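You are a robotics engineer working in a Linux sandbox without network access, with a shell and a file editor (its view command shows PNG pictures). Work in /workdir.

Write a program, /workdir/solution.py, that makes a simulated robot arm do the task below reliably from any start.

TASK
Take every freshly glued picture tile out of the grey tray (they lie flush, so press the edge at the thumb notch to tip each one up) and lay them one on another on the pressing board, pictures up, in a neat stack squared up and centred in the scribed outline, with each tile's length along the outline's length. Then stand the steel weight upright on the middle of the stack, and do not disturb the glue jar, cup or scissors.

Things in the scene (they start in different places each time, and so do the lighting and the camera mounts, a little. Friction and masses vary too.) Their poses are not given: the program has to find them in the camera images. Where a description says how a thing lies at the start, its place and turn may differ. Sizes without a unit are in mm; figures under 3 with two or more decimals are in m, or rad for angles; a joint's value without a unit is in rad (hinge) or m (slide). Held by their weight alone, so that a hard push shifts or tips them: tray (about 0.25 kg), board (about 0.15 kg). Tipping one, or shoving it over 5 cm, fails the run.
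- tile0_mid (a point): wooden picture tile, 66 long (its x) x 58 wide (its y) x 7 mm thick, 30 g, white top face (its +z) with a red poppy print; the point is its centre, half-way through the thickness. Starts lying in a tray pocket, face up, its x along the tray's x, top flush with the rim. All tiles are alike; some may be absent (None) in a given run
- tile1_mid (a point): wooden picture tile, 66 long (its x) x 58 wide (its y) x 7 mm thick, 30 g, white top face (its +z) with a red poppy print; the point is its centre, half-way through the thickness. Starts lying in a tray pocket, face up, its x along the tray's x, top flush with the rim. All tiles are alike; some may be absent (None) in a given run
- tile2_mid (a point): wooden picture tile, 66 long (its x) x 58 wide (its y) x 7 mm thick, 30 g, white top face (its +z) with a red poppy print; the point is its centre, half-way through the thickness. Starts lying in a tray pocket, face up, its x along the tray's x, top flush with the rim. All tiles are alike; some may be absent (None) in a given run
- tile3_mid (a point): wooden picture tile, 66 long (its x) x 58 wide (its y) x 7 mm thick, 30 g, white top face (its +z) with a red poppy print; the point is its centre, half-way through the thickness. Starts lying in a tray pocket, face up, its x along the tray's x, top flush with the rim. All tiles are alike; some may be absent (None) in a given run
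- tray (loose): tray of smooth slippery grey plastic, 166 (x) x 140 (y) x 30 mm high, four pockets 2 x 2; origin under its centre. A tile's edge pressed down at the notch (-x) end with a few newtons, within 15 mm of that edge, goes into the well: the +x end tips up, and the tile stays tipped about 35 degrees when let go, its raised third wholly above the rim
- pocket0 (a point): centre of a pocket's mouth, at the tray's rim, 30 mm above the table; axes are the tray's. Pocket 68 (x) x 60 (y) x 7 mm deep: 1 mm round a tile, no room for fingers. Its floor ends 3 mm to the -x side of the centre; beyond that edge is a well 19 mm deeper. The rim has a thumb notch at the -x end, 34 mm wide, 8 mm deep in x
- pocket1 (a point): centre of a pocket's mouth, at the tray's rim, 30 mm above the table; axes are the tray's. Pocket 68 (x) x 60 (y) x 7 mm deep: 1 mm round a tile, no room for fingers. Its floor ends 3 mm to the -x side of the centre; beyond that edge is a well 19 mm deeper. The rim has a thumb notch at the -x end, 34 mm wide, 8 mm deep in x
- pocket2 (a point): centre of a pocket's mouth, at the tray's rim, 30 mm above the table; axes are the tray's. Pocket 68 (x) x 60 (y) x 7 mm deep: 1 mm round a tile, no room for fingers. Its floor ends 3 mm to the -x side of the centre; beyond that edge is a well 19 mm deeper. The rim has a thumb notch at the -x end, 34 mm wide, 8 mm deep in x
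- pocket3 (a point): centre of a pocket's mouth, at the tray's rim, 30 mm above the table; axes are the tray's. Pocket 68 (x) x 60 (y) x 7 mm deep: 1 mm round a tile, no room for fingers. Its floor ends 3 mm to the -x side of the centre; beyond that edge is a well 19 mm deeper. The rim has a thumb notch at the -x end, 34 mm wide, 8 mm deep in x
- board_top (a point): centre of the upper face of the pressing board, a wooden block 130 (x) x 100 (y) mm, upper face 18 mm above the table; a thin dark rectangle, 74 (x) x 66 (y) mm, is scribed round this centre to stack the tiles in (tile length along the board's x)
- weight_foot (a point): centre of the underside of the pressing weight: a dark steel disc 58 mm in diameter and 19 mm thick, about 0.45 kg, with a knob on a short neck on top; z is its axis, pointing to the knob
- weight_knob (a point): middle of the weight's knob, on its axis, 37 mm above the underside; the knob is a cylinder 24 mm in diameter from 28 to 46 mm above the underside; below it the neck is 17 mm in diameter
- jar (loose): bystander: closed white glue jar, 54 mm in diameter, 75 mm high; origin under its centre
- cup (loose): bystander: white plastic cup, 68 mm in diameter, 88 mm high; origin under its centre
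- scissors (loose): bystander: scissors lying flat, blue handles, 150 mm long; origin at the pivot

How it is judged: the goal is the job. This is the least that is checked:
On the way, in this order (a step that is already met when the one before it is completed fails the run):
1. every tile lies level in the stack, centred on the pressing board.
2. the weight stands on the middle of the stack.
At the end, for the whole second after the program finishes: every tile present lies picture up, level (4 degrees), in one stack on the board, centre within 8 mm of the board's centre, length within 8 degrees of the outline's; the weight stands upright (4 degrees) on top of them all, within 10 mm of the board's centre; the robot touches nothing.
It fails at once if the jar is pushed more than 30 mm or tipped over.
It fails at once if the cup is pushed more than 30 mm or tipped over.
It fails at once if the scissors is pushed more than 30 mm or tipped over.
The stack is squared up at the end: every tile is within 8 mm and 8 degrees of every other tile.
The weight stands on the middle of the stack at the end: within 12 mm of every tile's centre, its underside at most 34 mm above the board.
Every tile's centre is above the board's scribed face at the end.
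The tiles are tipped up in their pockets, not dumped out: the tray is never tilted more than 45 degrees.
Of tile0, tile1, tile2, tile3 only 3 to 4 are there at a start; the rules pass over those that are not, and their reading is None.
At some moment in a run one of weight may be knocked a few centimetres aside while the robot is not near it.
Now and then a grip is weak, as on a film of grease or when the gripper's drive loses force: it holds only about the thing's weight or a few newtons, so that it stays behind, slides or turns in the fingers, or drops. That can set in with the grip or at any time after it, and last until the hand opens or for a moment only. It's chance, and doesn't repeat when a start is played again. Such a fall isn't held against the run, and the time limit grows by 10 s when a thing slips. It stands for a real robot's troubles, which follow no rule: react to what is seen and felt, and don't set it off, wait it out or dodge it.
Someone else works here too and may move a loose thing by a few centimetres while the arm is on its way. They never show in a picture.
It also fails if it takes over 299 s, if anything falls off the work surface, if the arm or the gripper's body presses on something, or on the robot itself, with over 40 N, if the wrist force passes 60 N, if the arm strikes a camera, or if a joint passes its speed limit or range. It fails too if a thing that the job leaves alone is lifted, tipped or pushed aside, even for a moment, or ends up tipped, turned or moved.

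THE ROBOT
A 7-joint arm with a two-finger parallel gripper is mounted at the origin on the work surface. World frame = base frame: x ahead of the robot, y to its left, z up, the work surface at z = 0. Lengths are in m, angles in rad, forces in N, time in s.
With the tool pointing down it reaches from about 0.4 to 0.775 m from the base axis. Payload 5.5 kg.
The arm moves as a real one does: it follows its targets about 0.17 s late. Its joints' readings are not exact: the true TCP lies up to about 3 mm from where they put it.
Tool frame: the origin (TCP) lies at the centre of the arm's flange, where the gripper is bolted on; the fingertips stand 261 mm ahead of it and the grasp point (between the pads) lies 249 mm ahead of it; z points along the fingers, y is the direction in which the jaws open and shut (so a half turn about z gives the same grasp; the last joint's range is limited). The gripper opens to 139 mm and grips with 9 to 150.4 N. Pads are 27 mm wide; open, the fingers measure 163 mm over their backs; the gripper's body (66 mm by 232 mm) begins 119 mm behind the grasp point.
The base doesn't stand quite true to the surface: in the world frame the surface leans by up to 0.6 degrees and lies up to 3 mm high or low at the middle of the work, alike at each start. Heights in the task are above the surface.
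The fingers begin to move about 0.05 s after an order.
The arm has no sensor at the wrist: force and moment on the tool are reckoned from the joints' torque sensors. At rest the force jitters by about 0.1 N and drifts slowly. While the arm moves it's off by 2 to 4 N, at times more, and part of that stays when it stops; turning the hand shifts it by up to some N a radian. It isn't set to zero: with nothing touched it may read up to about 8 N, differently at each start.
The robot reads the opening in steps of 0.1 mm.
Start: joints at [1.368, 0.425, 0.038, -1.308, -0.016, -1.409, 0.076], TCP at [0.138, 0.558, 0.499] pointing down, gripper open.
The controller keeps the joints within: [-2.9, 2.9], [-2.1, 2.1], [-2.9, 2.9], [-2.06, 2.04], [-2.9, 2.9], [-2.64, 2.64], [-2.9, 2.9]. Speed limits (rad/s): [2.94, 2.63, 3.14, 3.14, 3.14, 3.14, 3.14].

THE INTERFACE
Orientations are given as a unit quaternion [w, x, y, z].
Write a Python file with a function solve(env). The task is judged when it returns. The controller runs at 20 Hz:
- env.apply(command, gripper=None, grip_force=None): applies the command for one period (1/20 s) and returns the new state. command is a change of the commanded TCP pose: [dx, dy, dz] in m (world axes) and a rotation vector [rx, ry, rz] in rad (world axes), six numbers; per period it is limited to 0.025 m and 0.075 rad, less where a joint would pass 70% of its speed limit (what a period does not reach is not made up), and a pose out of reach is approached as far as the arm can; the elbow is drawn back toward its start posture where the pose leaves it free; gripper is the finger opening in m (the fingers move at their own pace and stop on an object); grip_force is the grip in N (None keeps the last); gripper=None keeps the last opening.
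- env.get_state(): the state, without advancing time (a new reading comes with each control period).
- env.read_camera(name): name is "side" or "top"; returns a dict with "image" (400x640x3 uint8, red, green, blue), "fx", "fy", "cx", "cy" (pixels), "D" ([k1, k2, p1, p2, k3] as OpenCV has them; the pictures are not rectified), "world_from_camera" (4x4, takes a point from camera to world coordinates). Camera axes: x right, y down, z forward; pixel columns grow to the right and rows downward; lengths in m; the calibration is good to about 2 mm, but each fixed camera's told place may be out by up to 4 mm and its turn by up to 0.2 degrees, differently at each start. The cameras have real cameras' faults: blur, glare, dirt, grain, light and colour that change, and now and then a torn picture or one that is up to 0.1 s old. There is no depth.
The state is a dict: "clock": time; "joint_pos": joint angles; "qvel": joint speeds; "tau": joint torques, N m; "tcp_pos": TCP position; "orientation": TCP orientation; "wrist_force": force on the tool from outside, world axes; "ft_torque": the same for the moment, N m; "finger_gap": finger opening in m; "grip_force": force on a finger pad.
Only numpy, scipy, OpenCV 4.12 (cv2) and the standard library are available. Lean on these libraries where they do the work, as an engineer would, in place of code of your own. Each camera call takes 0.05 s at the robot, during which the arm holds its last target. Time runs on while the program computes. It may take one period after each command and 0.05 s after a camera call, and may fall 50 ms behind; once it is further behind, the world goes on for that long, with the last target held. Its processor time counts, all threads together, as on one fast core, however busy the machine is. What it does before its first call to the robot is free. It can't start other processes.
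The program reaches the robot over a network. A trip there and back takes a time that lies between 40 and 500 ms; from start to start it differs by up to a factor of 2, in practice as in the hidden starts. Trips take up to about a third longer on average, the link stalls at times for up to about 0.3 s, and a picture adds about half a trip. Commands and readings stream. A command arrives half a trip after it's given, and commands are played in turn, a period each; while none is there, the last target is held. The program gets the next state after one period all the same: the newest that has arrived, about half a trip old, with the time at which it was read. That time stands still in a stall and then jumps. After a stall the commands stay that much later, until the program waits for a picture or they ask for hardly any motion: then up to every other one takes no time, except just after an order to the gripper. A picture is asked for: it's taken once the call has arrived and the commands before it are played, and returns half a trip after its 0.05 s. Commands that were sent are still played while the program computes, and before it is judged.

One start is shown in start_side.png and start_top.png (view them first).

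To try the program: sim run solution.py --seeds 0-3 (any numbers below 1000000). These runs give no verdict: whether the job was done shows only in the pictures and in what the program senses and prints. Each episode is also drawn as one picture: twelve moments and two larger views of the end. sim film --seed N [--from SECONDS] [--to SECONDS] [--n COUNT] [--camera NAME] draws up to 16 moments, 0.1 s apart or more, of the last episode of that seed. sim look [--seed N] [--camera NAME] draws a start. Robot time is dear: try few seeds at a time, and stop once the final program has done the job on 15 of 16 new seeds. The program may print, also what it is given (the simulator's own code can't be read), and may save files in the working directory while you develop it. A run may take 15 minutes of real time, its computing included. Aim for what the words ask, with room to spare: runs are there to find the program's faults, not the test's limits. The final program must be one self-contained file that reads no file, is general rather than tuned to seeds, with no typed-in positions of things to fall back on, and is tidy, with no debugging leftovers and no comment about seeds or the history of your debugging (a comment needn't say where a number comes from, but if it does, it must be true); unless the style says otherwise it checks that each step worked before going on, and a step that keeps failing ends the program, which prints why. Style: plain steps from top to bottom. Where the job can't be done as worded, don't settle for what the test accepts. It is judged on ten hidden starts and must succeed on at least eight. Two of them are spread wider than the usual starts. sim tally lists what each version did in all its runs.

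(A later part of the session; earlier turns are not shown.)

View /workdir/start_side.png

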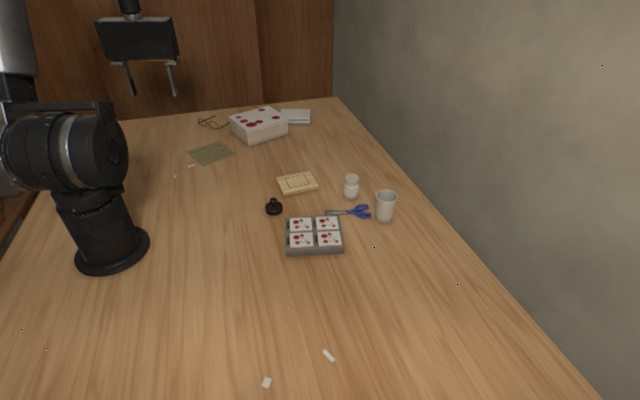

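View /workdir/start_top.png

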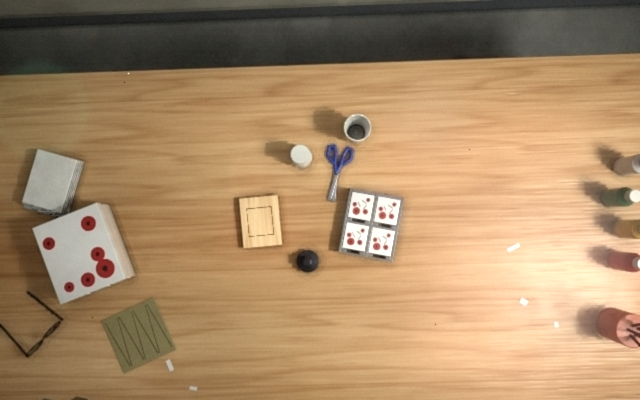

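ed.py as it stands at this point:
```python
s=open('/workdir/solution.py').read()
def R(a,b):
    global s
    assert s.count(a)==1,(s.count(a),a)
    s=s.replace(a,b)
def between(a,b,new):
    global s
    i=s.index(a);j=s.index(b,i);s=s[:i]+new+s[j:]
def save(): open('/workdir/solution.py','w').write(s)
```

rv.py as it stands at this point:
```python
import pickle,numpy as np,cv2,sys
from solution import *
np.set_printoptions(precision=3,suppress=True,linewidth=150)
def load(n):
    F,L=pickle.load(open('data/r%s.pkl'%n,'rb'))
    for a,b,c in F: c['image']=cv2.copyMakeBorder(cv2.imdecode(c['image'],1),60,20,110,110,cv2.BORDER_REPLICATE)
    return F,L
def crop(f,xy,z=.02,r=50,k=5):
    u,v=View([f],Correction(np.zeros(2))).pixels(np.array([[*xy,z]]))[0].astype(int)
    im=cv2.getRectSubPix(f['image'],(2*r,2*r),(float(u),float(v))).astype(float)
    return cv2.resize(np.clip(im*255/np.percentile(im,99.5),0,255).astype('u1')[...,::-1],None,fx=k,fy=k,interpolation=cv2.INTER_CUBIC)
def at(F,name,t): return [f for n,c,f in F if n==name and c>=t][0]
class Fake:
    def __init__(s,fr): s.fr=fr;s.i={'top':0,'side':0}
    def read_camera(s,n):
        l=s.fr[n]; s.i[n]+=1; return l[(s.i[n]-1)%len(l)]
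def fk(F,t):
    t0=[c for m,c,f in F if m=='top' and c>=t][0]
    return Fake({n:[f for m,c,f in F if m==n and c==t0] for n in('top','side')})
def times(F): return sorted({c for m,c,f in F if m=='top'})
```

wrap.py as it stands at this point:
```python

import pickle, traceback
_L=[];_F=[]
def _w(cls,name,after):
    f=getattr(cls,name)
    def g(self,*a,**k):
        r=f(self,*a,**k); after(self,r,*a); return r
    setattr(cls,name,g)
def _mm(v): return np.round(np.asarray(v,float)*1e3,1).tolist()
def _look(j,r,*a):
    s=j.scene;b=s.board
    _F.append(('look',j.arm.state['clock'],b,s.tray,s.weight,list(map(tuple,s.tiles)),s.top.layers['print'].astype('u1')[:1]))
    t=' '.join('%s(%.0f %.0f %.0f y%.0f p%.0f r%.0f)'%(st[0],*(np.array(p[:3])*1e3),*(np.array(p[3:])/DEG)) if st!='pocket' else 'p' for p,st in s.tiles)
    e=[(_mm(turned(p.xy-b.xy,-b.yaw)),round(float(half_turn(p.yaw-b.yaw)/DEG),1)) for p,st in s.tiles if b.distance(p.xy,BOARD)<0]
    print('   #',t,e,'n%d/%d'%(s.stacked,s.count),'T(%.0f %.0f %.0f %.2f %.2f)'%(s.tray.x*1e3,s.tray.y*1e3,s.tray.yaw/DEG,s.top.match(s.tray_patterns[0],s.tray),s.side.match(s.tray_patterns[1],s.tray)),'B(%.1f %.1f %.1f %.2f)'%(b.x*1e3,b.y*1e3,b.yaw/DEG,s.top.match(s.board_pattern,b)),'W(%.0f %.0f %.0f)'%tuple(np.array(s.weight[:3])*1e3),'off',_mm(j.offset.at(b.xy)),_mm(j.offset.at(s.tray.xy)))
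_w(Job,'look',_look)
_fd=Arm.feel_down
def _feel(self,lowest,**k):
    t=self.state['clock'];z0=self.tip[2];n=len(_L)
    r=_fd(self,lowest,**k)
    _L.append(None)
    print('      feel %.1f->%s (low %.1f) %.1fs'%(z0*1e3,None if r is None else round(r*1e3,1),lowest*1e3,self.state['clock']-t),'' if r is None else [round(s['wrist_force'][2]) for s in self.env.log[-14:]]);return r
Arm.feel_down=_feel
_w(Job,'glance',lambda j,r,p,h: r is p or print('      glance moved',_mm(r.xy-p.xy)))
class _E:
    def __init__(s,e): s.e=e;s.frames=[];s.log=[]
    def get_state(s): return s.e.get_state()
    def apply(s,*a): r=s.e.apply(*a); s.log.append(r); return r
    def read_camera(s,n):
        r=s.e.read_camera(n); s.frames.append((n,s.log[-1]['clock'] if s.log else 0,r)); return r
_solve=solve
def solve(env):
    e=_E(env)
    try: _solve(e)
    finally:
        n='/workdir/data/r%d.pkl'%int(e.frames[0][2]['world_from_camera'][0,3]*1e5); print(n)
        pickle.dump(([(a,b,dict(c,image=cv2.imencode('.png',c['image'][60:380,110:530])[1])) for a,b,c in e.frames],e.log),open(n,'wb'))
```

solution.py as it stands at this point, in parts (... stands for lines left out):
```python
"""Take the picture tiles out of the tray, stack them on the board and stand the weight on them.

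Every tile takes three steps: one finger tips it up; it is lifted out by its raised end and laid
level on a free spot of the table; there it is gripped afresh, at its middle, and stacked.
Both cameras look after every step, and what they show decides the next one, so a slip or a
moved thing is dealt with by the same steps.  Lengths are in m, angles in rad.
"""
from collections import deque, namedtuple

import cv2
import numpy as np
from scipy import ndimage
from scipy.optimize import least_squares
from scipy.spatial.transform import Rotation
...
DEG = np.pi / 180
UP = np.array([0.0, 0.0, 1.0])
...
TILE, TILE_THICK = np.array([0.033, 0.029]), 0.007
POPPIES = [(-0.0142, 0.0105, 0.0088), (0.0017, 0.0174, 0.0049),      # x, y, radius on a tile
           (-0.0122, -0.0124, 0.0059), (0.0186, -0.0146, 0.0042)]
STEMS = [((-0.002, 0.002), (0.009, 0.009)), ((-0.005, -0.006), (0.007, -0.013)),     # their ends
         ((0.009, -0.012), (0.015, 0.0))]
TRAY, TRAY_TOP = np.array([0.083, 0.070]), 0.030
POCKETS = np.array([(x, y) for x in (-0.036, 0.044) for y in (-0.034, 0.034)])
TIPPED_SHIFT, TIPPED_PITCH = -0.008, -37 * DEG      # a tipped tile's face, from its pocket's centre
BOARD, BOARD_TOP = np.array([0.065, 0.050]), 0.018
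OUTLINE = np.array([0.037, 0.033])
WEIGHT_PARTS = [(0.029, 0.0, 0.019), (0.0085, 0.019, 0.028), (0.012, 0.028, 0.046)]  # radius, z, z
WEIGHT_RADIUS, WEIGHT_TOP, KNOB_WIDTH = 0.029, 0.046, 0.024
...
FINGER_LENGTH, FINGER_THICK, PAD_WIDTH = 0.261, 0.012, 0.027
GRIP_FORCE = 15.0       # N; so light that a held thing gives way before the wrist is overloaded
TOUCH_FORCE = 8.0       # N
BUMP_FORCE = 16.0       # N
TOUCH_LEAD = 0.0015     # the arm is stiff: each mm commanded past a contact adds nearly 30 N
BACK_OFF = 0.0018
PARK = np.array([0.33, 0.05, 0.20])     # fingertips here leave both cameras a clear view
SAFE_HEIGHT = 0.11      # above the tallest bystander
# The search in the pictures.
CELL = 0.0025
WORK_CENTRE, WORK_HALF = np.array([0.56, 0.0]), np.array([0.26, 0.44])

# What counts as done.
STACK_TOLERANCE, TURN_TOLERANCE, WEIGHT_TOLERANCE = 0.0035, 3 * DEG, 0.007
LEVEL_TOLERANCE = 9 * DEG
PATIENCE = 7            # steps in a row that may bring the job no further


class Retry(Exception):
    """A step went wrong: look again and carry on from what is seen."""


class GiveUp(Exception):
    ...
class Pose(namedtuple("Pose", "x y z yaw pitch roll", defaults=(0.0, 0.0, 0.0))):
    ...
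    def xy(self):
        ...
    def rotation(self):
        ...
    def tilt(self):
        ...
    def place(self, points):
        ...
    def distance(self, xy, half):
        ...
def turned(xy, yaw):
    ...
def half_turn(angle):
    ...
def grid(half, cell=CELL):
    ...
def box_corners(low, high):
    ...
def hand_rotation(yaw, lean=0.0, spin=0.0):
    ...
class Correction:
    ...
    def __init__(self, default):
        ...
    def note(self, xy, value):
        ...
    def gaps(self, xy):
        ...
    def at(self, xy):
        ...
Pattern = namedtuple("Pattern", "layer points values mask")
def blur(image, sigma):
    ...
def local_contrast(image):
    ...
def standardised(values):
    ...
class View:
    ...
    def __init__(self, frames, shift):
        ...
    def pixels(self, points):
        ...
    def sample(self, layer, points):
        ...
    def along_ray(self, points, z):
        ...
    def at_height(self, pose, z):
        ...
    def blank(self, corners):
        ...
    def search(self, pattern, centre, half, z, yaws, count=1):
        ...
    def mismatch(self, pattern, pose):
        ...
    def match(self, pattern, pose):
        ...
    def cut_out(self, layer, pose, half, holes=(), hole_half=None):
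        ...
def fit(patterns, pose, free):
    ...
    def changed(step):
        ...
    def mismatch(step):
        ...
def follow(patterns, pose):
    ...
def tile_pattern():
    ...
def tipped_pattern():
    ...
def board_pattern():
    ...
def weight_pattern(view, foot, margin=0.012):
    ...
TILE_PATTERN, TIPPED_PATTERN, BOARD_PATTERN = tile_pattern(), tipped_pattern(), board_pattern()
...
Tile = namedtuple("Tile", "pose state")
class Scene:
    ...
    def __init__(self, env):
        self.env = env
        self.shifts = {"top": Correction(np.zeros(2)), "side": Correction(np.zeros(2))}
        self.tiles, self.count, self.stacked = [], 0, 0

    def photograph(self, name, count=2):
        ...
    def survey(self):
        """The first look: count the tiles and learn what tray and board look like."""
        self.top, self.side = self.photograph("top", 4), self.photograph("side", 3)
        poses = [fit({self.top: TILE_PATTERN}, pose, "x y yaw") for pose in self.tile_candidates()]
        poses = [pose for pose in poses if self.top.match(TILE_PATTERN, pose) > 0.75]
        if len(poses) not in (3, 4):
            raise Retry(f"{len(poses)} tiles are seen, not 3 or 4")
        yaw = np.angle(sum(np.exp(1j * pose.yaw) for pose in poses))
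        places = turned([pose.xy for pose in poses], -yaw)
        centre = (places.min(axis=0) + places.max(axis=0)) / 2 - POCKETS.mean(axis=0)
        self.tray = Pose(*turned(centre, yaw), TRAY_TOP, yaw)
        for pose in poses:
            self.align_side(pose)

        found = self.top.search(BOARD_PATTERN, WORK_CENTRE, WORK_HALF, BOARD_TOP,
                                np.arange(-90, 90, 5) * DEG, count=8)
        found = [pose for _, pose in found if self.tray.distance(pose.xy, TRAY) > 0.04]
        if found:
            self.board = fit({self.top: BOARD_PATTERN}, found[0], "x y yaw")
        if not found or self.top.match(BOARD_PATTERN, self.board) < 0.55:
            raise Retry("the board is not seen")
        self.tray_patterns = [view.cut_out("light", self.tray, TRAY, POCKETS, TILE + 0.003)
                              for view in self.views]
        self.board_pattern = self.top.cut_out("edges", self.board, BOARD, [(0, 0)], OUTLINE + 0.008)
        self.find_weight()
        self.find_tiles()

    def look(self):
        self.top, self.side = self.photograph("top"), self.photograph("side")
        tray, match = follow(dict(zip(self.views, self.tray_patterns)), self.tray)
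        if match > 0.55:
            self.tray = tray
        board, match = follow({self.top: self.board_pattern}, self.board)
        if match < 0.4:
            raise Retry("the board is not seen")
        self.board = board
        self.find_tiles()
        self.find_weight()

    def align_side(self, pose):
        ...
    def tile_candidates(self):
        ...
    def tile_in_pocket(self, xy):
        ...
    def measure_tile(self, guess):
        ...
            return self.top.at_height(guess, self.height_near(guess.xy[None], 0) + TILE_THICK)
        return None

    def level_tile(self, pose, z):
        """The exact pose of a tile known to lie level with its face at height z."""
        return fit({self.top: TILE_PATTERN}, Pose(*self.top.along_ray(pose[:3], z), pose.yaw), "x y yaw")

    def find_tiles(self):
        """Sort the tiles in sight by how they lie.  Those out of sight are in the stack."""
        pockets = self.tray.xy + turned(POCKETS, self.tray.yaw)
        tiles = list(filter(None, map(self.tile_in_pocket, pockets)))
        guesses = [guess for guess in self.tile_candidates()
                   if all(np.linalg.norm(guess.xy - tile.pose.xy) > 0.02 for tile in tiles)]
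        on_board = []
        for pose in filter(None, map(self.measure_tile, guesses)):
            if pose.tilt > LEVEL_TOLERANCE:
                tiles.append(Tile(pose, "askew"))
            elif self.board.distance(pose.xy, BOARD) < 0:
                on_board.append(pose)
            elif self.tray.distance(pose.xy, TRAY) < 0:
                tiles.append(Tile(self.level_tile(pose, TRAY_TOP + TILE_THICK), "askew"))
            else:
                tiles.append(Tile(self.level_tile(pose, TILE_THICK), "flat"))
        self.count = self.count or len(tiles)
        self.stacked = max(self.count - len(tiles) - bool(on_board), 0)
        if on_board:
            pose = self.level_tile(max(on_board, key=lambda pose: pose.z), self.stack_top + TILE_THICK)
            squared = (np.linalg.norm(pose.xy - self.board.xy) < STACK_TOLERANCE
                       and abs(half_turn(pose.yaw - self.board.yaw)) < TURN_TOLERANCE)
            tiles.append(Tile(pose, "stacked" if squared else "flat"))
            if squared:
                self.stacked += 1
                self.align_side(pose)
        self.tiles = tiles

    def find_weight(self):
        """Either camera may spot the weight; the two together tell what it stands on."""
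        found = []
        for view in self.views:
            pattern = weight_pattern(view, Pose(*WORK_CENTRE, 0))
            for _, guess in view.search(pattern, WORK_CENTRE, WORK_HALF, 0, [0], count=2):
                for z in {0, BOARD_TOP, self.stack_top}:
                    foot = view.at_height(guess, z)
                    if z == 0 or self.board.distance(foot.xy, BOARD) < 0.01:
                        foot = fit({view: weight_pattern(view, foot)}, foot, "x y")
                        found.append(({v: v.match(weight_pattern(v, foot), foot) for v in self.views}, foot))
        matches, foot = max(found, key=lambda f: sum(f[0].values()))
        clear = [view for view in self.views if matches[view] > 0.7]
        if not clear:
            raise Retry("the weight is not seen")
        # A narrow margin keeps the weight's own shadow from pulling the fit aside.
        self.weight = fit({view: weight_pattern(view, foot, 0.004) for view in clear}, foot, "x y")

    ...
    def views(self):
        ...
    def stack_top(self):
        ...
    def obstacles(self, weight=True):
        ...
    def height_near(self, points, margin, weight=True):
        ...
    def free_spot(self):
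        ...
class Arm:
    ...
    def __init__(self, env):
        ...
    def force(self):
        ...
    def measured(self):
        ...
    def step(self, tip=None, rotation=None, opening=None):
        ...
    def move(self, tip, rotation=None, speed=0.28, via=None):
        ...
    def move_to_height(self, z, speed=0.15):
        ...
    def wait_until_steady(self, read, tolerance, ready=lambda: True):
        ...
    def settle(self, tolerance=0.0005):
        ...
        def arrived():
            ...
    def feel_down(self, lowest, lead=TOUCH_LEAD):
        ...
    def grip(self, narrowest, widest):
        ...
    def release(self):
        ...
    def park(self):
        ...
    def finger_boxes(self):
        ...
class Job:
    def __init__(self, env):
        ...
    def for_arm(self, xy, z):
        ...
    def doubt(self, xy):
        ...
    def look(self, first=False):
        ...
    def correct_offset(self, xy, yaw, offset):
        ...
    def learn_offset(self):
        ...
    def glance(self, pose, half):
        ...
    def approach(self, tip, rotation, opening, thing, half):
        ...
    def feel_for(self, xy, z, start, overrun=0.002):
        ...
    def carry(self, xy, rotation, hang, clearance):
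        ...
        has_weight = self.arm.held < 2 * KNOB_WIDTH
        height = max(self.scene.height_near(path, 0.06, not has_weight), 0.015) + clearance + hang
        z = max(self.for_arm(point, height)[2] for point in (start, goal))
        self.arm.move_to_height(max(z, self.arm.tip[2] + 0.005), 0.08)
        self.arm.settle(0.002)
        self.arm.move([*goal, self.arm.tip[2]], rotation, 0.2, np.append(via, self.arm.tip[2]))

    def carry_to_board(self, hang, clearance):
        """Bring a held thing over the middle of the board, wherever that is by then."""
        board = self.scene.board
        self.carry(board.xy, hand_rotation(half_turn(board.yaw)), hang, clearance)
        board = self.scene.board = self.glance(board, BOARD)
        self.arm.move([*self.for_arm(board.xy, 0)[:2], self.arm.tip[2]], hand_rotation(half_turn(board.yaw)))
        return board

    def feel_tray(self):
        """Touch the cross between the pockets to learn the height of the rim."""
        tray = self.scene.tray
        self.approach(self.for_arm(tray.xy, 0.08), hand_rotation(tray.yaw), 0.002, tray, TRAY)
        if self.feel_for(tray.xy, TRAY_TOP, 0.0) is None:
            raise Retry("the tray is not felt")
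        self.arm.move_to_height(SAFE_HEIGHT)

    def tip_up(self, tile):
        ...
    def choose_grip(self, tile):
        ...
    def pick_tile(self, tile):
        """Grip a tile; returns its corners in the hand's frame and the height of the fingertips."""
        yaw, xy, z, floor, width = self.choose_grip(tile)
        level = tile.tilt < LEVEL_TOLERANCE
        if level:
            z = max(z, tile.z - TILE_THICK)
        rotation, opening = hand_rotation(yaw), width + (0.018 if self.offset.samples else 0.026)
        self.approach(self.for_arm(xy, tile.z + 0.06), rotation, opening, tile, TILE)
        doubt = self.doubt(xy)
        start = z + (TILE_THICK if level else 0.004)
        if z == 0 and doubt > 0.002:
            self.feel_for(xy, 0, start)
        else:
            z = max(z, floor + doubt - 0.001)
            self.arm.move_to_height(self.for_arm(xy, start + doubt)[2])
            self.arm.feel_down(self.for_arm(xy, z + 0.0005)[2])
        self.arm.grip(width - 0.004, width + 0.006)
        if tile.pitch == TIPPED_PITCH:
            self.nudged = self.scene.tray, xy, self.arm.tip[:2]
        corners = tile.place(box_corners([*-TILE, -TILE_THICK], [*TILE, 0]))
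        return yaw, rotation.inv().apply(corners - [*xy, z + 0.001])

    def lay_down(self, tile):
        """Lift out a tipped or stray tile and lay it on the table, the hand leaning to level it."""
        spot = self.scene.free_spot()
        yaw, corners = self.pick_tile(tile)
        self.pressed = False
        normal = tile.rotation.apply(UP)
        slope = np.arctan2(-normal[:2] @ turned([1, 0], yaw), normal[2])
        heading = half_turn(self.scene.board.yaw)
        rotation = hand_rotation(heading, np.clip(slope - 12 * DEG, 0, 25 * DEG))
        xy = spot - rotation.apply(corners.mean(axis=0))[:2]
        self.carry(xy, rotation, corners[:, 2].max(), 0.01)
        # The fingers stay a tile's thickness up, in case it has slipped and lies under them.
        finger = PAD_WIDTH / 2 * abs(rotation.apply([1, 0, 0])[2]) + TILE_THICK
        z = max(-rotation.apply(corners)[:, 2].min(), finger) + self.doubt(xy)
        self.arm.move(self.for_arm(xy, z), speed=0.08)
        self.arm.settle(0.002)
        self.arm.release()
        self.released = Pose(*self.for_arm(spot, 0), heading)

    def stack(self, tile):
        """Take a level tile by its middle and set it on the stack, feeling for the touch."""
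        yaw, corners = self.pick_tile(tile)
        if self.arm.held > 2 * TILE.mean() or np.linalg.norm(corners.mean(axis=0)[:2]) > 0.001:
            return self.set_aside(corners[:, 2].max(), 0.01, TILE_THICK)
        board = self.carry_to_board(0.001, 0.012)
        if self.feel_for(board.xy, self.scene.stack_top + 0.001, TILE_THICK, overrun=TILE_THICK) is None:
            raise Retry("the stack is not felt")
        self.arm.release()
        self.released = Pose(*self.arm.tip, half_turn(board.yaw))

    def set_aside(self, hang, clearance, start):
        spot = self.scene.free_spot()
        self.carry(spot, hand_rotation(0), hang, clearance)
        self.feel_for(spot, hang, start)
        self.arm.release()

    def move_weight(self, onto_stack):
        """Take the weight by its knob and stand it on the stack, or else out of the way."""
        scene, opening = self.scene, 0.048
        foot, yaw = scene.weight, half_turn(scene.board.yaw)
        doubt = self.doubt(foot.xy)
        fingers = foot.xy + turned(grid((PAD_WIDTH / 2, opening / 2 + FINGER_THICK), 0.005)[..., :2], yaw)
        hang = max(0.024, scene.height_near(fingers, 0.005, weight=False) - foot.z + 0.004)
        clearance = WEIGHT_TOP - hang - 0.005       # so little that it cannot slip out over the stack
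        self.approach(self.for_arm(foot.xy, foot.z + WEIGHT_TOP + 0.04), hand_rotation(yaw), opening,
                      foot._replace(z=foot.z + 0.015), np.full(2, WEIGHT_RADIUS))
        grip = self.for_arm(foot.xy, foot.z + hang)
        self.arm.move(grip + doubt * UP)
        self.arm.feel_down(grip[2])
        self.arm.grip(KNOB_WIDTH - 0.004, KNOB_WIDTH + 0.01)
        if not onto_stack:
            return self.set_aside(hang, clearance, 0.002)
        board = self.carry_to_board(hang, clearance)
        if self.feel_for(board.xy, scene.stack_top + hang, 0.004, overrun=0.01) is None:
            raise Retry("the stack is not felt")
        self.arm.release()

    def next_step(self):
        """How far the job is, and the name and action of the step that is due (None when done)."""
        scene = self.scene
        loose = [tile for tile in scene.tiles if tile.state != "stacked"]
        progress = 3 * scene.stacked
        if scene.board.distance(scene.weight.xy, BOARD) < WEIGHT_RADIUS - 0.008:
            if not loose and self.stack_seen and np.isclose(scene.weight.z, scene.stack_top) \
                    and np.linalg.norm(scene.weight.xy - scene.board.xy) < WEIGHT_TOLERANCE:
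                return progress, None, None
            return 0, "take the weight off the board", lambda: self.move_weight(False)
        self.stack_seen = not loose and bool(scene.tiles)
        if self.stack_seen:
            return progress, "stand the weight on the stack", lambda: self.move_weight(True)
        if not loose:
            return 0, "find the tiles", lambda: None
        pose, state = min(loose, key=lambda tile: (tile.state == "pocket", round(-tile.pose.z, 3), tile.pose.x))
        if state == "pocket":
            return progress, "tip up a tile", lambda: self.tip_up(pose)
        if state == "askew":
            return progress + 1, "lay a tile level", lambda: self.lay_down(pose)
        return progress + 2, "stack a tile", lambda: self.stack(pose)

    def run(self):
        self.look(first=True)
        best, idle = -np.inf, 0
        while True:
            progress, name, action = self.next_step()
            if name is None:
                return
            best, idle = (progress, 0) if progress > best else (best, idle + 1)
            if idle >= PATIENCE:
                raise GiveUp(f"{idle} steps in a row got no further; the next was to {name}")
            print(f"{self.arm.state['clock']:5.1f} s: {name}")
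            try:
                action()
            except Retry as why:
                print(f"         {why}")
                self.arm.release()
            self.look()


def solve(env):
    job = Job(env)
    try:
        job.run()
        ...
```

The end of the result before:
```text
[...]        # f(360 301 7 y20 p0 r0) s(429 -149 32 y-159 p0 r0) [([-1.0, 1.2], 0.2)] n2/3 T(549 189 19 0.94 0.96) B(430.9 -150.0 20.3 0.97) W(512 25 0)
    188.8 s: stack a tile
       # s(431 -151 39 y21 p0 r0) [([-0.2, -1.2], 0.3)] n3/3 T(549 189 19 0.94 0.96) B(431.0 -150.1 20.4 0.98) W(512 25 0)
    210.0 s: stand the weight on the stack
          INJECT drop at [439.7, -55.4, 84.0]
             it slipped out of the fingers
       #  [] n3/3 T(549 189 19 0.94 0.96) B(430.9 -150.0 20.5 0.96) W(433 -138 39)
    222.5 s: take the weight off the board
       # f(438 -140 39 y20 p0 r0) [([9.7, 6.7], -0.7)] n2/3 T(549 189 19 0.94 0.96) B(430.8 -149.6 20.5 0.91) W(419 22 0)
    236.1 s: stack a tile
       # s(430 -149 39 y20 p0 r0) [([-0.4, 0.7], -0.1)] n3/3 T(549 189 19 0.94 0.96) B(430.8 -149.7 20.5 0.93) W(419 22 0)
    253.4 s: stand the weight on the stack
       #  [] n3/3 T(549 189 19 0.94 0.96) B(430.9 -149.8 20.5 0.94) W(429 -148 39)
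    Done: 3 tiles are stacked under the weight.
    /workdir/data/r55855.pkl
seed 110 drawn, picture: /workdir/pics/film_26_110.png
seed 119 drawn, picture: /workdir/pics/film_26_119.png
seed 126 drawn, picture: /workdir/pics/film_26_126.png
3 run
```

```bash
cd /workdir; python3 - <<'E'
from ed import *
R("        if z == 0 and doubt > 0.002:\n            self.feel_for(xy, 0, start)","        if z < floor + 0.001 and floor != TRAY_TOP and doubt > 0.002:      # the tray has holes\n            self.feel_for(xy, floor, start - floor)")
R('''        board, match = follow({self.top: self.board_pattern}, self.board)
''','''        guesses = self.tile_candidates()
        for guess in guesses:       # a tile dropped across the board's edge must not pass for that edge
            if self.top.match(TILE_PATTERN, guess) > 0.68 and np.linalg.norm(guess.xy - self.board.xy) > 0.01:
                self.top.blank(guess.place(box_corners([*-TILE - 0.008, 0], [*TILE + 0.008, 0])))
        board, match = follow({self.top: self.board_pattern}, self.board)
''')
R('''        self.board = board
        self.find_tiles()
''','''        self.board = board
        self.find_tiles(guesses)
''')
R('''        self.find_weight()
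        self.find_tiles()
''','''        self.find_weight()
        self.find_tiles([])
''')
R("def find_tiles(self):","def find_tiles(self, guesses):")
R("[guess for guess in self.tile_candidates()\n","[guess for guess in guesses\n")
R('''        found = []
        for view in self.views:
            pattern = weight_pattern''','''        if self.weight and self.weight.z == 0:
            found = self.weight
            if all(self.side.match(weight_pattern(self.side, found, margin), found) > 0.8
                   for margin in (0.004, 0.012)):
                return
        found = []
        for view in self.views:
            pattern = weight_pattern''')
between("        if self.weight and self.weight.z == 0:","        found = []\n        for view",'''        foot = self.weight
        if foot and foot.z == 0 and self.side.match(weight_pattern(self.side, foot), foot) > 0.85:
            return      # it has not moved
''')
R("self.tiles, self.count, self.stacked = [], 0, 0","self.tiles, self.count, self.stacked, self.weight = [], 0, 0, None")
R("PATIENCE = 7            # steps in a row that may bring the job no further","TRIES = 6               # of one step at one height of the stack")
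between("    def next_step","def solve",'''    def next_step(self):
        """The name and action of the step that is due, or None when the job is done."""
        scene = self.scene
        loose = [tile for tile in scene.tiles if tile.state != "stacked"]
        if scene.board.distance(scene.weight.xy, BOARD) < WEIGHT_RADIUS - 0.008:
            if not loose and self.stack_seen and np.isclose(scene.weight.z, scene.stack_top) \\
                    and np.linalg.norm(scene.weight.xy - scene.board.xy) < WEIGHT_TOLERANCE:
                return None
            return "take the weight off the board", lambda: self.move_weight(onto_stack=False)
        self.stack_seen = bool(scene.tiles) and not loose
        if self.stack_seen:
            return "stand the weight on the stack", lambda: self.move_weight(onto_stack=True)
        if not loose:
            return "find the tiles", lambda: None
        # Tiles that are out of their pockets come first, the uppermost of them before the others.
        pose, state = min(loose, key=lambda tile: (tile.state == "pocket", -round(tile.pose.z, 3), tile.pose.x))
        if state == "pocket":
            return "tip up a tile", lambda: self.tip_up(pose)
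        if state == "askew":
            return "lay a tile level", lambda: self.lay_down(pose)
        return "stack a tile", lambda: self.stack(pose)

    def run(self):
        tries = Counter()
        self.look(first=True)
        while step := self.next_step():
            name, action = step
            tries[name, self.scene.stacked] += 1
            if tries[name, self.scene.stacked] > TRIES:
                raise GiveUp(f"could not {name} in {TRIES} tries")
            print(f"{self.arm.state['clock']:5.1f} s: {name}")
            try:
                action()
            except Retry as why:
                print(f"         {why}")
                self.arm.release()
            self.look()


''')
R("import deque, namedtuple","import Counter, deque, namedtuple")
between("    def carry_to_board","    def feel_tray",'''    def carry_to_board(self, hang, clearance, grip=Pose(0, 0, 0)):
        """Bring a thing, held at `grip` in its own frame, over the board's middle, wherever that is by then."""
        def hand_over(board):
            yaw = half_turn(board.yaw + grip.yaw)
            return board.xy + turned(grip.xy, yaw - grip.yaw), hand_rotation(yaw)

        self.carry(*hand_over(self.scene.board), hang, clearance)
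        board = self.scene.board = self.glance(self.scene.board, BOARD)
        xy, rotation = hand_over(board)
        self.arm.move([*self.for_arm(xy, 0)[:2], self.arm.tip[2]], rotation)
        return board

''')
between("    def stack(self","    def move_weight",'''    def stack(self, tile):
        """Take a level tile by its middle and set it on the stack, feeling for the touch."""
        hand, _ = self.pick_tile(tile)
        grip = Pose(*turned(hand.xy - tile.xy, -tile.yaw), 0, hand.yaw - tile.yaw)
        board = self.carry_to_board(0.001, 0.012, grip)
        if self.feel_for(board.xy, self.scene.stack_top + 0.001, TILE_THICK, overrun=TILE_THICK) is None:
            raise Retry("the stack is not felt")
        self.arm.release()
        self.released = Pose(*self.arm.tip, board.yaw + grip.yaw)

''')
R('''            return self.set_aside(hang, clearance, 0.002)
        board = self.carry_to_board(hang, clearance)
        if self.feel_for(board.xy, scene.stack_top + hang, 0.004, overrun=0.01) is None:
            raise Retry("the stack is not felt")
''','''            xy, z = scene.free_spot(), 0
            self.carry(xy, hand_rotation(yaw), hang, clearance)
        if self.feel_for(xy, z + hang, 0.004, overrun=0.01) is None:
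            raise Retry("nothing is felt under the weight")
''')
R('''        if not onto_stack:
''','''        if onto_stack:
            xy, z = self.carry_to_board(hang, clearance).xy, scene.stack_top
        else:
''')
R('''returns its corners in the hand's frame and the height of the fingertips."""''','''returns the hand's place and heading, and the tile's corners in the hand's frame."""''')
R("return yaw, rotation.inv()","return Pose(*xy, z, yaw), rotation.inv()")
R("yaw, corners = self.pick_tile(tile)\n        self.pressed","hand, corners = self.pick_tile(tile)\n        self.pressed")
R("turned([1, 0], yaw), normal[2])","turned([1, 0], hand.yaw), normal[2])")
save()
E
python3 - <<'E'
from rv import *
import time
for n in (55852,57937):
  F,L=load(n)
  sc=Scene(fk(F,0));sc.survey()
  for t in times(F)[1:]: sc.env=fk(F,t);t0=time.process_time();sc.look();print(round(t),round(time.process_time()-t0,2),np.array(sc.board)[[0,1,3]],round(sc.top.match(sc.board_pattern,sc.board),2),np.array(sc.weight[:3]),[t.state for t in sc.tiles])
F,L=load(57937)
cv2.imwrite('z.png',np.vstack([np.hstack([crop(at(F,c,t),(.57,-.34),.02,40,6) for t in (118,235,252)]) for c in('top','side')]))
E
```

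View /workdir/z.png

```text
23 0.86 [0.623 0.275 0.165] 1.0 [0.539 0.111 0.   ] ['pocket', 'askew', 'pocket']
36 1.22 [0.623 0.275 0.165] 1.0 [0.549 0.071 0.   ] ['pocket', 'pocket', 'flat']
52 1.03 [0.623 0.275 0.159] 0.87 [0.549 0.071 0.   ] ['pocket', 'pocket', 'flat']
63 0.9 [0.623 0.275 0.16 ] 0.78 [0.549 0.071 0.   ] ['pocket', 'pocket', 'flat']
73 0.87 [0.623 0.275 0.164] 0.78 [0.549 0.071 0.   ] ['pocket', 'pocket', 'flat']
84 0.89 [0.623 0.274 0.166] 0.78 [0.549 0.071 0.   ] ['pocket', 'pocket', 'flat']
95 0.92 [0.623 0.274 0.165] 0.79 [0.549 0.071 0.   ] ['pocket', 'pocket', 'flat']
106 0.9 [0.623 0.275 0.165] 0.79 [0.549 0.071 0.   ] ['pocket', 'pocket', 'flat']
25 0.92 [ 0.581 -0.331 -0.388] 1.0 [0.525 0.066 0.   ] ['askew', 'pocket', 'pocket']
41 1.2 [ 0.581 -0.331 -0.389] 1.0 [0.472 0.027 0.   ] ['pocket', 'pocket', 'flat']
58 1.11 [ 0.554 -0.337 -0.385] 0.97 [0.472 0.027 0.   ] ['pocket', 'pocket', 'flat']
76 0.89 [ 0.554 -0.337 -0.385] 0.97 [0.472 0.027 0.   ] ['pocket', 'pocket', 'stacked']
89 0.91 [ 0.554 -0.337 -0.385] 0.97 [0.472 0.027 0.   ] ['askew', 'pocket', 'stacked']
106 0.96 [ 0.554 -0.337 -0.385] 0.97 [0.472 0.027 0.   ] ['pocket', 'flat', 'stacked']
120 0.88 [ 0.554 -0.337 -0.385] 0.74 [0.472 0.027 0.   ] ['pocket', 'askew']
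134 0.94 [ 0.554 -0.337 -0.385] 0.97 [0.472 0.027 0.   ] ['pocket', 'flat', 'stacked']
155 0.91 [ 0.554 -0.337 -0.384] 0.96 [0.472 0.027 0.   ] ['pocket', 'stacked']
167 0.92 [ 0.554 -0.337 -0.385] 0.96 [0.472 0.027 0.   ] ['askew', 'stacked']
184 0.98 [ 0.554 -0.337 -0.385] 0.96 [0.472 0.027 0.   ] ['flat', 'stacked']
205 0.94 [ 0.554 -0.337 -0.384] 0.94 [0.472 0.027 0.   ] ['stacked']
215 0.92 [ 0.554 -0.337 -0.384] 0.94 [0.472 0.027 0.   ] ['stacked']
225 0.93 [ 0.554 -0.337 -0.384] 0.94 [0.472 0.027 0.   ] ['stacked']
238 1.37 [ 0.553 -0.337 -0.384] 0.7 [ 0.521 -0.319  0.018] ['flat']
246 1.59 [ 0.553 -0.337 -0.383] 0.72 [ 0.521 -0.32   0.018] ['flat']
255 1.47 [ 0.553 -0.337 -0.385] 0.72 [ 0.521 -0.32   0.018] ['flat']
270 1.4 [ 0.554 -0.337 -0.384] 0.97 [ 0.394 -0.127  0.   ] ['flat', 'flat']
288 1.15 [ 0.554 -0.337 -0.385] 0.96 [ 0.394 -0.127  0.   ] ['flat', 'stacked']
```

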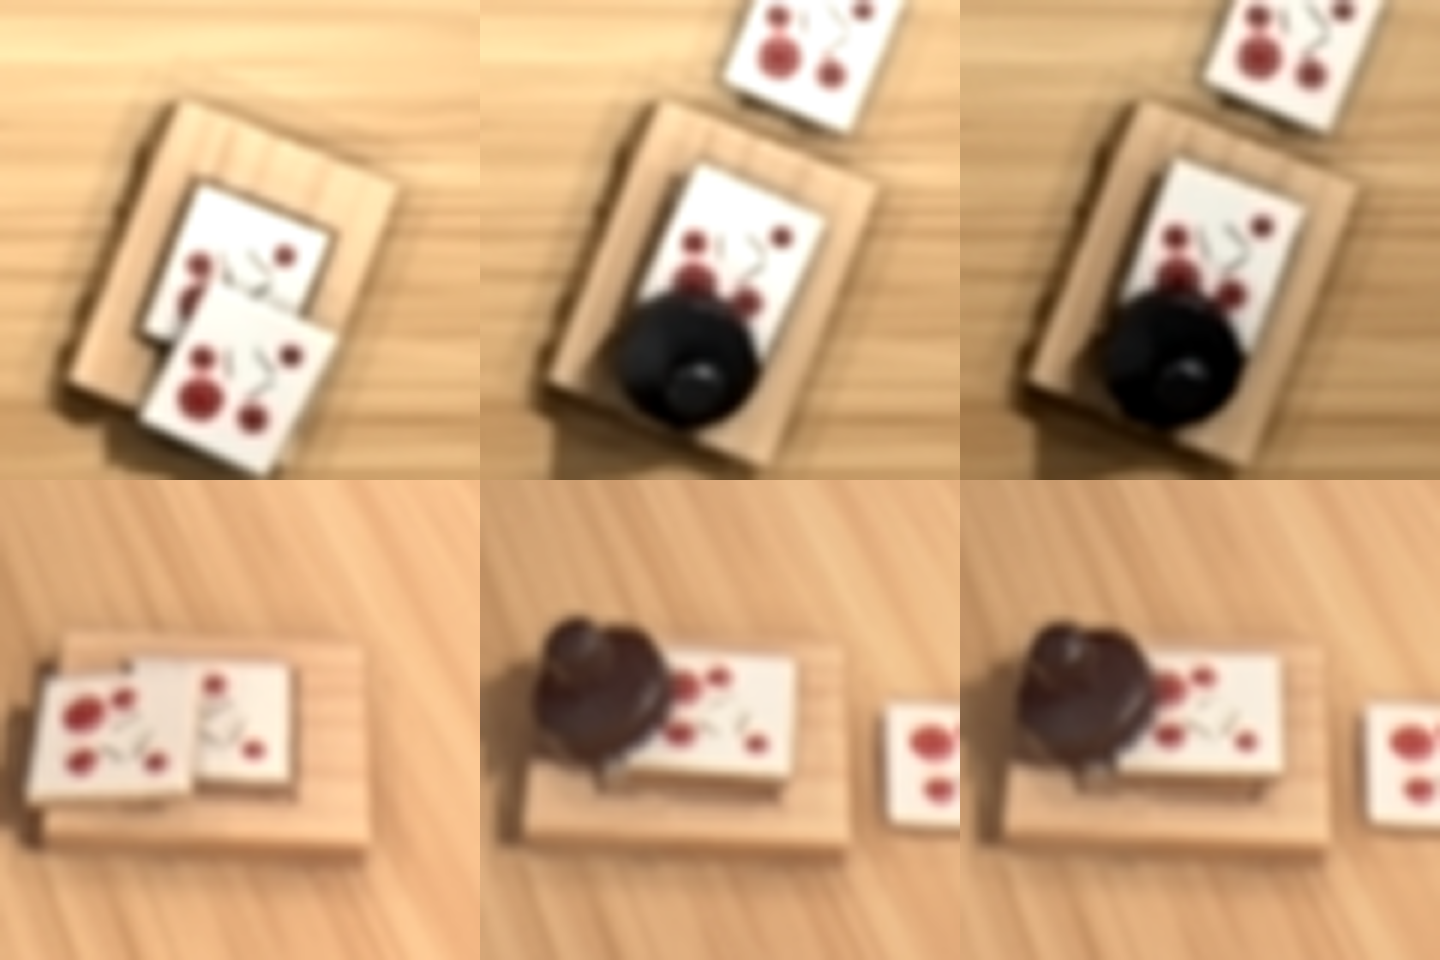

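```bash
cd /workdir; python3 - <<'E'
from ed import *
between("    def find_weight","    @property",'''    def weight_candidates(self):
        """Either camera may spot the weight, standing on the table, the board or the stack."""
        foot = self.weight
        if foot and foot.z == 0 and self.side.match(weight_pattern(self.side, foot), foot) > 0.85:
            return [foot]
        feet = []
        for view in self.views:
            pattern = weight_pattern(view, Pose(*WORK_CENTRE, 0))
            for _, guess in view.search(pattern, WORK_CENTRE, WORK_HALF, 0, [0], count=2):
                for z in {0, BOARD_TOP, self.stack_top}:
                    foot = view.at_height(guess, z)
                    if z == 0 or self.board.distance(foot.xy, BOARD) < 0.01:
                        feet.append(fit({view: weight_pattern(view, foot)}, foot, "x y"))
        return feet

    def find_weight(self):
        def matches(foot):
            return [view.match(weight_pattern(view, foot), foot) for view in self.views]

        foot = max(self.weight_candidates(), key=lambda foot: sum(matches(foot)))
        clear = [view for view, match in zip(self.views, matches(foot)) if match > 0.7]
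        if not clear:
            raise Retry("the weight is not seen")
        # A narrow margin keeps the weight's own shadow from pulling the fit aside.
        self.weight = fit({view: weight_pattern(view, foot, 0.004) for view in clear}, foot, "x y")

''')
between('''            squared = (''','''        self.tiles = tiles''','''            off = np.linalg.norm(pose.xy - self.board.xy)
            if off < STACK_TOLERANCE and abs(half_turn(pose.yaw - self.board.yaw)) < TURN_TOLERANCE:
                tiles.append(Tile(pose, "stacked"))
                self.stacked += 1
                self.align_side(pose)
            else:       # one that fell on the stack is taken off, to see that those below are in place
                tiles.append(Tile(pose, "askew" if self.stacked and off > 0.012 else "flat"))
''')
R("        self.arm.move(grip + doubt * UP)\n","        self.arm.move(grip + (doubt if onto_stack else 0.02) * UP)      # on the board it may lie tilted\n")
save()
w=open('wrap.py').read()
w=w.replace("class _E:","""_T={};_D=[0]
def _tm(cls,name,arm):
    f=getattr(cls,name)
    def g(self,*a,**k):
        t=_T['now']();_D[0]+=1
        try: return f(self,*a,**k)
        finally:
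            _D[0]-=1
            if not _D[0]: _T[name]=_T.get(name,0)+_T['now']()-t
    setattr(cls,name,g)
for _n in('move','settle','feel_down','grip','release','park'): _tm(Arm,_n,0)
class _E:""").replace("    try: _solve(e)\n    finally:\n","    _T['now']=lambda: len(e.log)/20\n    try: _solve(e)\n    finally:\n        print({k:round(v) for k,v in _T.items() if k!='now'},'frames',len(e.frames))\n")
open('wrap.py','w').write(w)
E
rm data/r*; sh inj2.sh 110,138,139 1
```

```text
seed 110: ran (299.02 s, 25.26 s of it while the program computed)
  peaks (forces smoothed over 0.04 s; joint_speed as a share of its limit): {'wrist_N': 35.88, 'joint_speed': 0.51}; upsets: ['weight knocked at 35.5 s']
  printed:
       # p p p [] n0/3 T(447 -177 18 1.00 1.00) B(622.9 274.5 9.5 1.00) W(539 111 0)
      1.9 s: tip up a tile
       # p a(396 -157 29 y18 p-37 r0) p [] n0/3 T(446 -177 18 0.99 0.95) B(622.9 274.5 9.5 1.00) W(539 111 0)
     21.8 s: lay a tile level
       # p p f(379 179 7 y11 p0 r0) [] n0/3 T(445 -175 18 1.00 0.98) B(622.9 274.5 9.5 1.00) W(549 71 0)
     35.2 s: stack a tile
       # p p s(623 273 25 y10 p0 r0) [([-0.3, -1.7], 0.1)] n1/3 T(445 -175 18 1.00 0.98) B(622.9 274.5 9.5 1.00) W(549 71 0)
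     59.0 s: tip up a tile
       # a(414 -219 29 y17 p-37 r0) p s(623 273 25 y10 p0 r0) [([-0.3, -1.7], 0.2)] n1/3 T(445 -175 17 0.99 0.94) B(622.9 274.5 9.5 1.00) W(549 71 0)
     70.1 s: lay a tile level
       # p f(389 160 7 y10 p0 r0) s(623 273 25 y10 p0 r0) [([-0.3, -1.7], 0.2)] n1/3 T(444 -175 17 1.00 0.96) B(622.9 274.5 9.5 1.00) W(549 71 0)
     84.0 s: stack a tile
          INJECT drop at [531.1, 272.2, 35.6]
             it slipped out of the fingers
       # p f(614 274 32 y9 p0 r0) [([-8.6, 0.5], -0.2)] n1/3 T(444 -175 17 1.00 0.96) B(622.6 274.7 9.5 0.98) W(549 71 0)
     97.2 s: stack a tile
       # p s(622 275 32 y9 p0 r0) [([-0.4, -0.1], -0.3)] n2/3 T(444 -175 17 1.00 0.96) B(622.8 274.7 9.5 0.99) W(548 71 0)
    113.9 s: tip up a tile
       # a(490 -197 29 y17 p-37 r0) s(622 275 32 y9 p0 r0) [([-0.4, -0.1], -0.2)] n2/3 T(444 -175 17 0.99 0.89) B(622.8 274.7 9.5 0.99) W(548 71 0)
    125.1 s: lay a tile level
       # f(389 160 7 y10 p0 r0) s(622 275 32 y9 p0 r0) [([-0.4, -0.1], -0.2)] n2/3 T(444 -176 17 0.99 0.95) B(622.8 274.7 9.5 0.99) W(548 71 0)
    139.2 s: stack a tile
          INJECT drop at [523.7, 272.3, 41.6]
             it slipped out of the fingers
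       # a(518 272 16 y-38 p-10 r9) s(623 274 32 y9 p0 r0) [([-0.1, -0.4], -0.5)] n2/3 T(444 -176 17 0.99 0.95) B(622.8 274.8 9.5 0.94) W(549 71 0)
    152.2 s: lay a tile level
       # f(389 161 7 y15 p0 r0) s(623 274 32 y9 p0 r0) [([0.1, -0.5], -0.5)] n2/3 T(444 -175 17 0.97 0.95) B(622.7 274.8 9.5 0.96) W(549 72 0)
    165.7 s: stack a tile
       # s(622 275 39 y9 p0 r0) [([-1.0, 0.3], -0.0)] n3/3 T(444 -176 17 0.99 0.95) B(622.8 274.6 9.5 0.95) W(549 72 0)
    184.2 s: stand the weight on the stack
          INJECT drop at [562.3, 204.6, 78.3]
             it slipped out of the fingers
       # a(633 281 39 y11 p0 r0) [([11.2, 4.7], 1.8)] n2/3 T(444 -176 17 0.99 0.95) B(622.9 274.3 9.3 0.92) W(482 258 0)
    196.7 s: lay a tile level
       # f(420 10 7 y9 p0 r0) f(627 276 32 y10 p0 r0) [([3.9, 0.9], 0.4)] n1/3 T(444 -176 17 0.99 0.95) B(622.8 274.8 9.6 0.99) W(484 256 0)
    211.2 s: stack a tile
       # f(420 10 7 y9 p0 r0) s(622 274 32 y9 p0 r0) [([-0.8, -0.3], -0.1)] n2/3 T(444 -176 17 0.99 0.95) B(622.8 274.7 9.5 0.99) W(484 256 0)
    227.3 s: stack a tile
       # s(623 275 39 y9 p0 r0) [([0.1, 0.3], -0.2)] n3/3 T(444 -176 17 0.99 0.94) B(622.8 274.6 9.5 0.95) W(484 256 0)
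    247.1 s: stand the weight on the stack
             the fingers closed to 17 mm
       # s(623 275 39 y9 p0 r0) [([0.1, 0.3], -0.2)] n3/3 T(444 -176 17 0.99 0.95) B(622.8 274.6 9.5 0.95) W(508 253 0)
    255.6 s: stand the weight on the stack
             the fingers closed to 40 mm
       # s(623 275 39 y9 p0 r0) [([0.0, 0.3], -0.2)] n3/3 T(444 -176 17 0.99 0.95) B(622.9 274.6 9.5 0.94) W(515 253 0)
    265.5 s: stand the weight on the stack
             the fingers closed to 39 mm
       # s(623 275 39 y9 p0 r0) [([-0.1, 0.3], -0.2)] n3/3 T(444 -176 17 0.99 0.95) B(623.0 274.6 9.5 0.94) W(516 256 0)
    275.4 s: stand the weight on the stack
             the fingers closed to 37 mm
       # s(623 275 39 y9 p0 r0) [([-0.2, 0.3], -0.2)] n3/3 T(444 -176 17 0.99 0.94) B(623.1 274.7 9.5 0.93) W(516 260 0)
    285.2 s: stand the weight on the stack
             the fingers closed to 36 mm
       # s(623 275 39 y9 p0 r0) [([-0.1, 0.3], -0.3)] n3/3 T(444 -175 17 0.98 0.95) B(623.1 274.7 9.4 0.92) W(518 262 0)
    Stopped: could not stand the weight on the stack in 6 tries.
    {'park': 41, 'move': 78, 'settle': 19, 'feel_down': 84, 'grip': 13, 'release': 8} frames 122
    /workdir/data/r55852.pkl
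seed 138: ran (253.57 s, 18.51 s of it while the program computed)
  peaks (forces smoothed over 0.04 s; joint_speed as a share of its limit): {'wrist_N': 33.67, 'joint_speed': 0.37}; upsets: ['weight knocked at 49.3 s']
  printed:
       # p p p [] n0/3 T(481 297 25 1.00 1.00) B(648.4 -252.8 -15.0 1.00) W(545 -48 0)
      1.9 s: tip up a tile
       # p a(428 309 29 y25 p-37 r0) p [] n0/3 T(481 297 25 0.99 0.96) B(648.3 -252.7 -15.0 0.99) W(545 -48 0)
     24.0 s: lay a tile level
       # p p f(422 86 7 y-15 p0 r0) [] n0/3 T(482 292 26 0.98 0.98) B(648.3 -252.7 -15.0 1.00) W(545 -48 0)
     37.2 s: stack a tile
       # p p s(648 -251 25 y-15 p0 r0) [([-0.8, 1.3], -0.1)] n1/3 T(482 292 27 0.98 0.98) B(648.2 -252.6 -15.1 0.99) W(553 -99 0)
     58.3 s: tip up a tile
       # a(459 242 29 y27 p-37 r0) p s(648 -251 25 y-15 p0 r0) [([-0.9, 1.5], -0.1)] n1/3 T(482 292 27 0.98 0.94) B(648.3 -252.7 -15.0 0.99) W(553 -99 0)
     70.5 s: lay a tile level
       # p f(421 80 7 y-14 p0 r0) s(648 -251 25 y-15 p0 r0) [([-1.0, 1.5], -0.3)] n1/3 T(480 291 26 0.98 0.96) B(648.4 -252.8 -15.0 0.99) W(553 -99 0)
     83.0 s: stack a tile
          INJECT drop at [579.8, -242.8, 59.8]
             it slipped out of the fingers
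       # p a(605 -256 31 y-24 p-14 r2) [([-40.8, -14.2], -8.9)] n1/3 T(481 291 26 0.99 0.96) B(648.2 -252.7 -15.1 0.81) W(553 -99 0)
     97.5 s: lay a tile level
       # p f(421 80 7 y-16 p0 r0) s(647 -252 25 y-15 p0 r0) [([-1.9, 0.5], -0.0)] n1/3 T(481 291 26 0.99 0.96) B(648.4 -252.9 -15.0 0.99) W(553 -99 0)
    111.2 s: stack a tile
       # p s(647 -253 32 y-15 p0 r0) [([-1.1, -0.2], 0.1)] n2/3 T(481 291 26 0.98 0.96) B(648.5 -252.7 -15.1 0.98) W(553 -99 0)
    130.6 s: tip up a tile
       # a(499 338 29 y26 p-37 r0) s(647 -253 32 y-15 p0 r0) [([-1.1, -0.2], 0.1)] n2/3 T(481 291 26 0.98 0.93) B(648.5 -252.7 -15.0 0.98) W(553 -99 0)
    142.5 s: lay a tile level
       # f(420 80 7 y-15 p0 r0) s(647 -253 32 y-15 p0 r0) [([-1.2, -0.3], 0.1)] n2/3 T(480 291 26 0.98 0.94) B(648.5 -252.7 -15.0 0.98) W(553 -99 0)
    156.3 s: stack a tile
          INJECT drop at [560.1, -235.7, 59.6]
             it slipped out of the fingers
       # f(545 -232 7 y-15 p0 r0) s(647 -253 32 y-15 p0 r0) [([-1.4, -0.3], 0.2)] n2/3 T(479 291 27 0.98 0.94) B(648.8 -252.8 -15.2 0.88) W(553 -99 0)
    170.5 s: stack a tile
       # s(649 -253 39 y-16 p0 r0) [([0.5, -0.5], -0.4)] n3/3 T(480 291 26 0.98 0.94) B(648.2 -252.2 -15.1 0.96) W(552 -99 0)
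    188.8 s: stand the weight on the stack
          INJECT drop at [568.6, -191.5, 81.3]
             it slipped out of the fingers
       # a(671 -261 39 y-12 p0 r0) [([22.0, -2.3], 2.5)] n2/3 T(480 291 26 0.97 0.94) B(650.2 -252.8 -14.6 0.95) W(543 -234 0)
    200.2 s: lay a tile level
       # f(421 80 7 y-15 p0 r0) s(650 -254 32 y-14 p0 r0) [([0.3, -0.4], 0.4)] n2/3 T(480 291 26 0.98 0.94) B(650.1 -253.2 -14.7 0.98) W(543 -234 0)
    215.4 s: stack a tile
       # s(649 -253 39 y-15 p0 r0) [([-0.7, -0.4], -0.0)] n3/3 T(479 291 27 0.98 0.94) B(649.7 -252.7 -14.8 0.94) W(543 -234 0)
    234.8 s: stand the weight on the stack
       #  [] n3/3 T(480 291 26 0.97 0.94) B(649.9 -252.9 -14.7 0.94) W(651 -252 39)
    Done: 3 tiles are stacked under the weight.
    {'park': 36, 'move': 79, 'settle': 16, 'feel_down': 69, 'grip': 5, 'release': 6} frames 93
    /workdir/data/r55742.pkl
seed 139: ran (263.2 s, 19.28 s of it while the program computed)
  peaks (forces smoothed over 0.04 s; joint_speed as a share of its limit): {'wrist_N': 35.04, 'joint_speed': 0.39}; upsets: ['weight knocked at 24.5 s']
  printed:
       # p p p [] n0/3 T(615 -193 -13 1.00 1.00) B(549.9 251.3 -19.2 1.00) W(491 92 0)
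      1.9 s: tip up a tile
       # a(567 -216 29 y-13 p-37 r0) p p [] n0/3 T(615 -193 -13 0.99 0.99) B(549.9 251.3 -19.2 1.00) W(491 92 0)
     21.6 s: lay a tile level
       # p p f(419 -72 7 y-20 p0 r0) [] n0/3 T(613 -195 -13 0.99 0.98) B(549.9 251.3 -19.2 1.00) W(424 108 0)
     35.4 s: stack a tile
       # p p s(550 249 25 y-19 p0 r0) [([1.0, -2.0], 0.3)] n1/3 T(613 -195 -13 0.99 0.98) B(549.9 251.3 -19.2 1.00) W(424 110 0)
     57.8 s: tip up a tile
       # a(643 -237 29 y-13 p-37 r0) p s(550 249 25 y-19 p0 r0) [([1.0, -2.0], 0.3)] n1/3 T(614 -195 -13 0.99 0.97) B(549.9 251.3 -19.2 1.00) W(424 110 0)
     69.5 s: lay a tile level
       # p f(420 -60 7 y-20 p0 r0) s(550 249 25 y-19 p0 r0) [([1.0, -2.0], 0.3)] n1/3 T(613 -195 -13 0.99 0.97) B(549.9 251.3 -19.2 1.00) W(424 110 0)
     83.9 s: stack a tile
          INJECT drop at [485.1, 227.1, 58.8]
             it slipped out of the fingers
       # p a(458 262 15 y-19 p-19 r-1) s(550 249 25 y-19 p0 r0) [([0.7, -2.3], -0.1)] n1/3 T(613 -195 -13 0.99 0.97) B(550.0 251.3 -19.2 0.86) W(424 110 0)
     96.8 s: lay a tile level
       # p f(420 -60 7 y-19 p0 r0) s(550 249 25 y-19 p0 r0) [([0.8, -2.3], -0.0)] n1/3 T(613 -195 -13 0.99 0.97) B(549.9 251.3 -19.2 1.00) W(424 109 0)
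    111.1 s: stack a tile
       # p s(551 251 32 y-19 p0 r0) [([0.9, 0.4], 0.1)] n2/3 T(613 -195 -13 0.99 0.97) B(549.9 251.2 -19.2 0.97) W(424 110 0)
    129.8 s: tip up a tile
       # a(658 -170 29 y-13 p-37 r0) s(551 251 32 y-19 p0 r0) [([1.0, 0.4], -0.0)] n2/3 T(613 -195 -13 0.99 0.95) B(549.9 251.2 -19.2 0.97) W(424 110 0)
    141.4 s: lay a tile level
       # f(420 -60 7 y-19 p0 r0) s(551 251 32 y-19 p0 r0) [([0.9, 0.4], 0.0)] n2/3 T(612 -195 -13 0.98 0.96) B(549.9 251.2 -19.2 0.97) W(424 110 0)
    155.7 s: stack a tile
          INJECT drop at [483.0, 224.7, 58.8]
             it slipped out of the fingers
       # f(436 268 7 y-16 p0 r0) s(551 251 32 y-20 p0 r0) [([0.5, 0.1], -0.3)] n2/3 T(612 -195 -13 0.99 0.96) B(550.1 251.2 -19.2 0.94) W(424 110 0)
    168.8 s: stack a tile
       # s(549 251 39 y-19 p0 r0) [([-0.5, -0.3], -0.1)] n3/3 T(612 -195 -13 0.99 0.97) B(549.7 251.3 -19.1 0.94) W(424 110 0)
    185.1 s: stand the weight on the stack
          INJECT drop at [455.4, 216.6, 78.1]
             it slipped out of the fingers
       # a(584 254 39 y2 p0 r0) [([31.7, 14.5], 20.8)] n2/3 T(612 -195 -13 0.99 0.96) B(549.7 251.2 -19.2 0.84) W(450 273 0)
    196.2 s: lay a tile level
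       # f(419 70 7 y-19 p0 r0) f(555 252 32 y-16 p0 r0) [([4.4, 2.2], 2.7)] n1/3 T(612 -195 -13 0.99 0.96) B(549.8 251.5 -19.2 0.95) W(450 273 0)
    210.0 s: stack a tile
       # f(419 70 7 y-19 p0 r0) s(549 252 32 y-19 p0 r0) [([-0.5, 0.1], 0.1)] n2/3 T(612 -195 -13 0.99 0.97) B(549.8 251.3 -19.2 0.97) W(450 273 0)
    225.5 s: stack a tile
       # s(550 252 39 y-19 p0 r0) [([0.5, 0.6], 0.3)] n3/3 T(612 -195 -13 0.99 0.97) B(549.7 251.4 -19.1 0.92) W(450 273 0)
    245.8 s: stand the weight on the stack
       #  [] n3/3 T(612 -195 -13 0.99 0.97) B(549.8 251.0 -19.0 0.97) W(547 253 39)
    Done: 3 tiles are stacked under the weight.
    {'park': 33, 'move': 77, 'settle': 17, 'feel_down': 80, 'grip': 6, 'release': 6} frames 99
    /workdir/data/r57888.pkl
seed 110 drawn, picture: /workdir/pics/film_29_110.png
seed 138 drawn, picture: /workdir/pics/film_29_138.png
seed 139 drawn, picture: /workdir/pics/film_29_139.png
3 run
```

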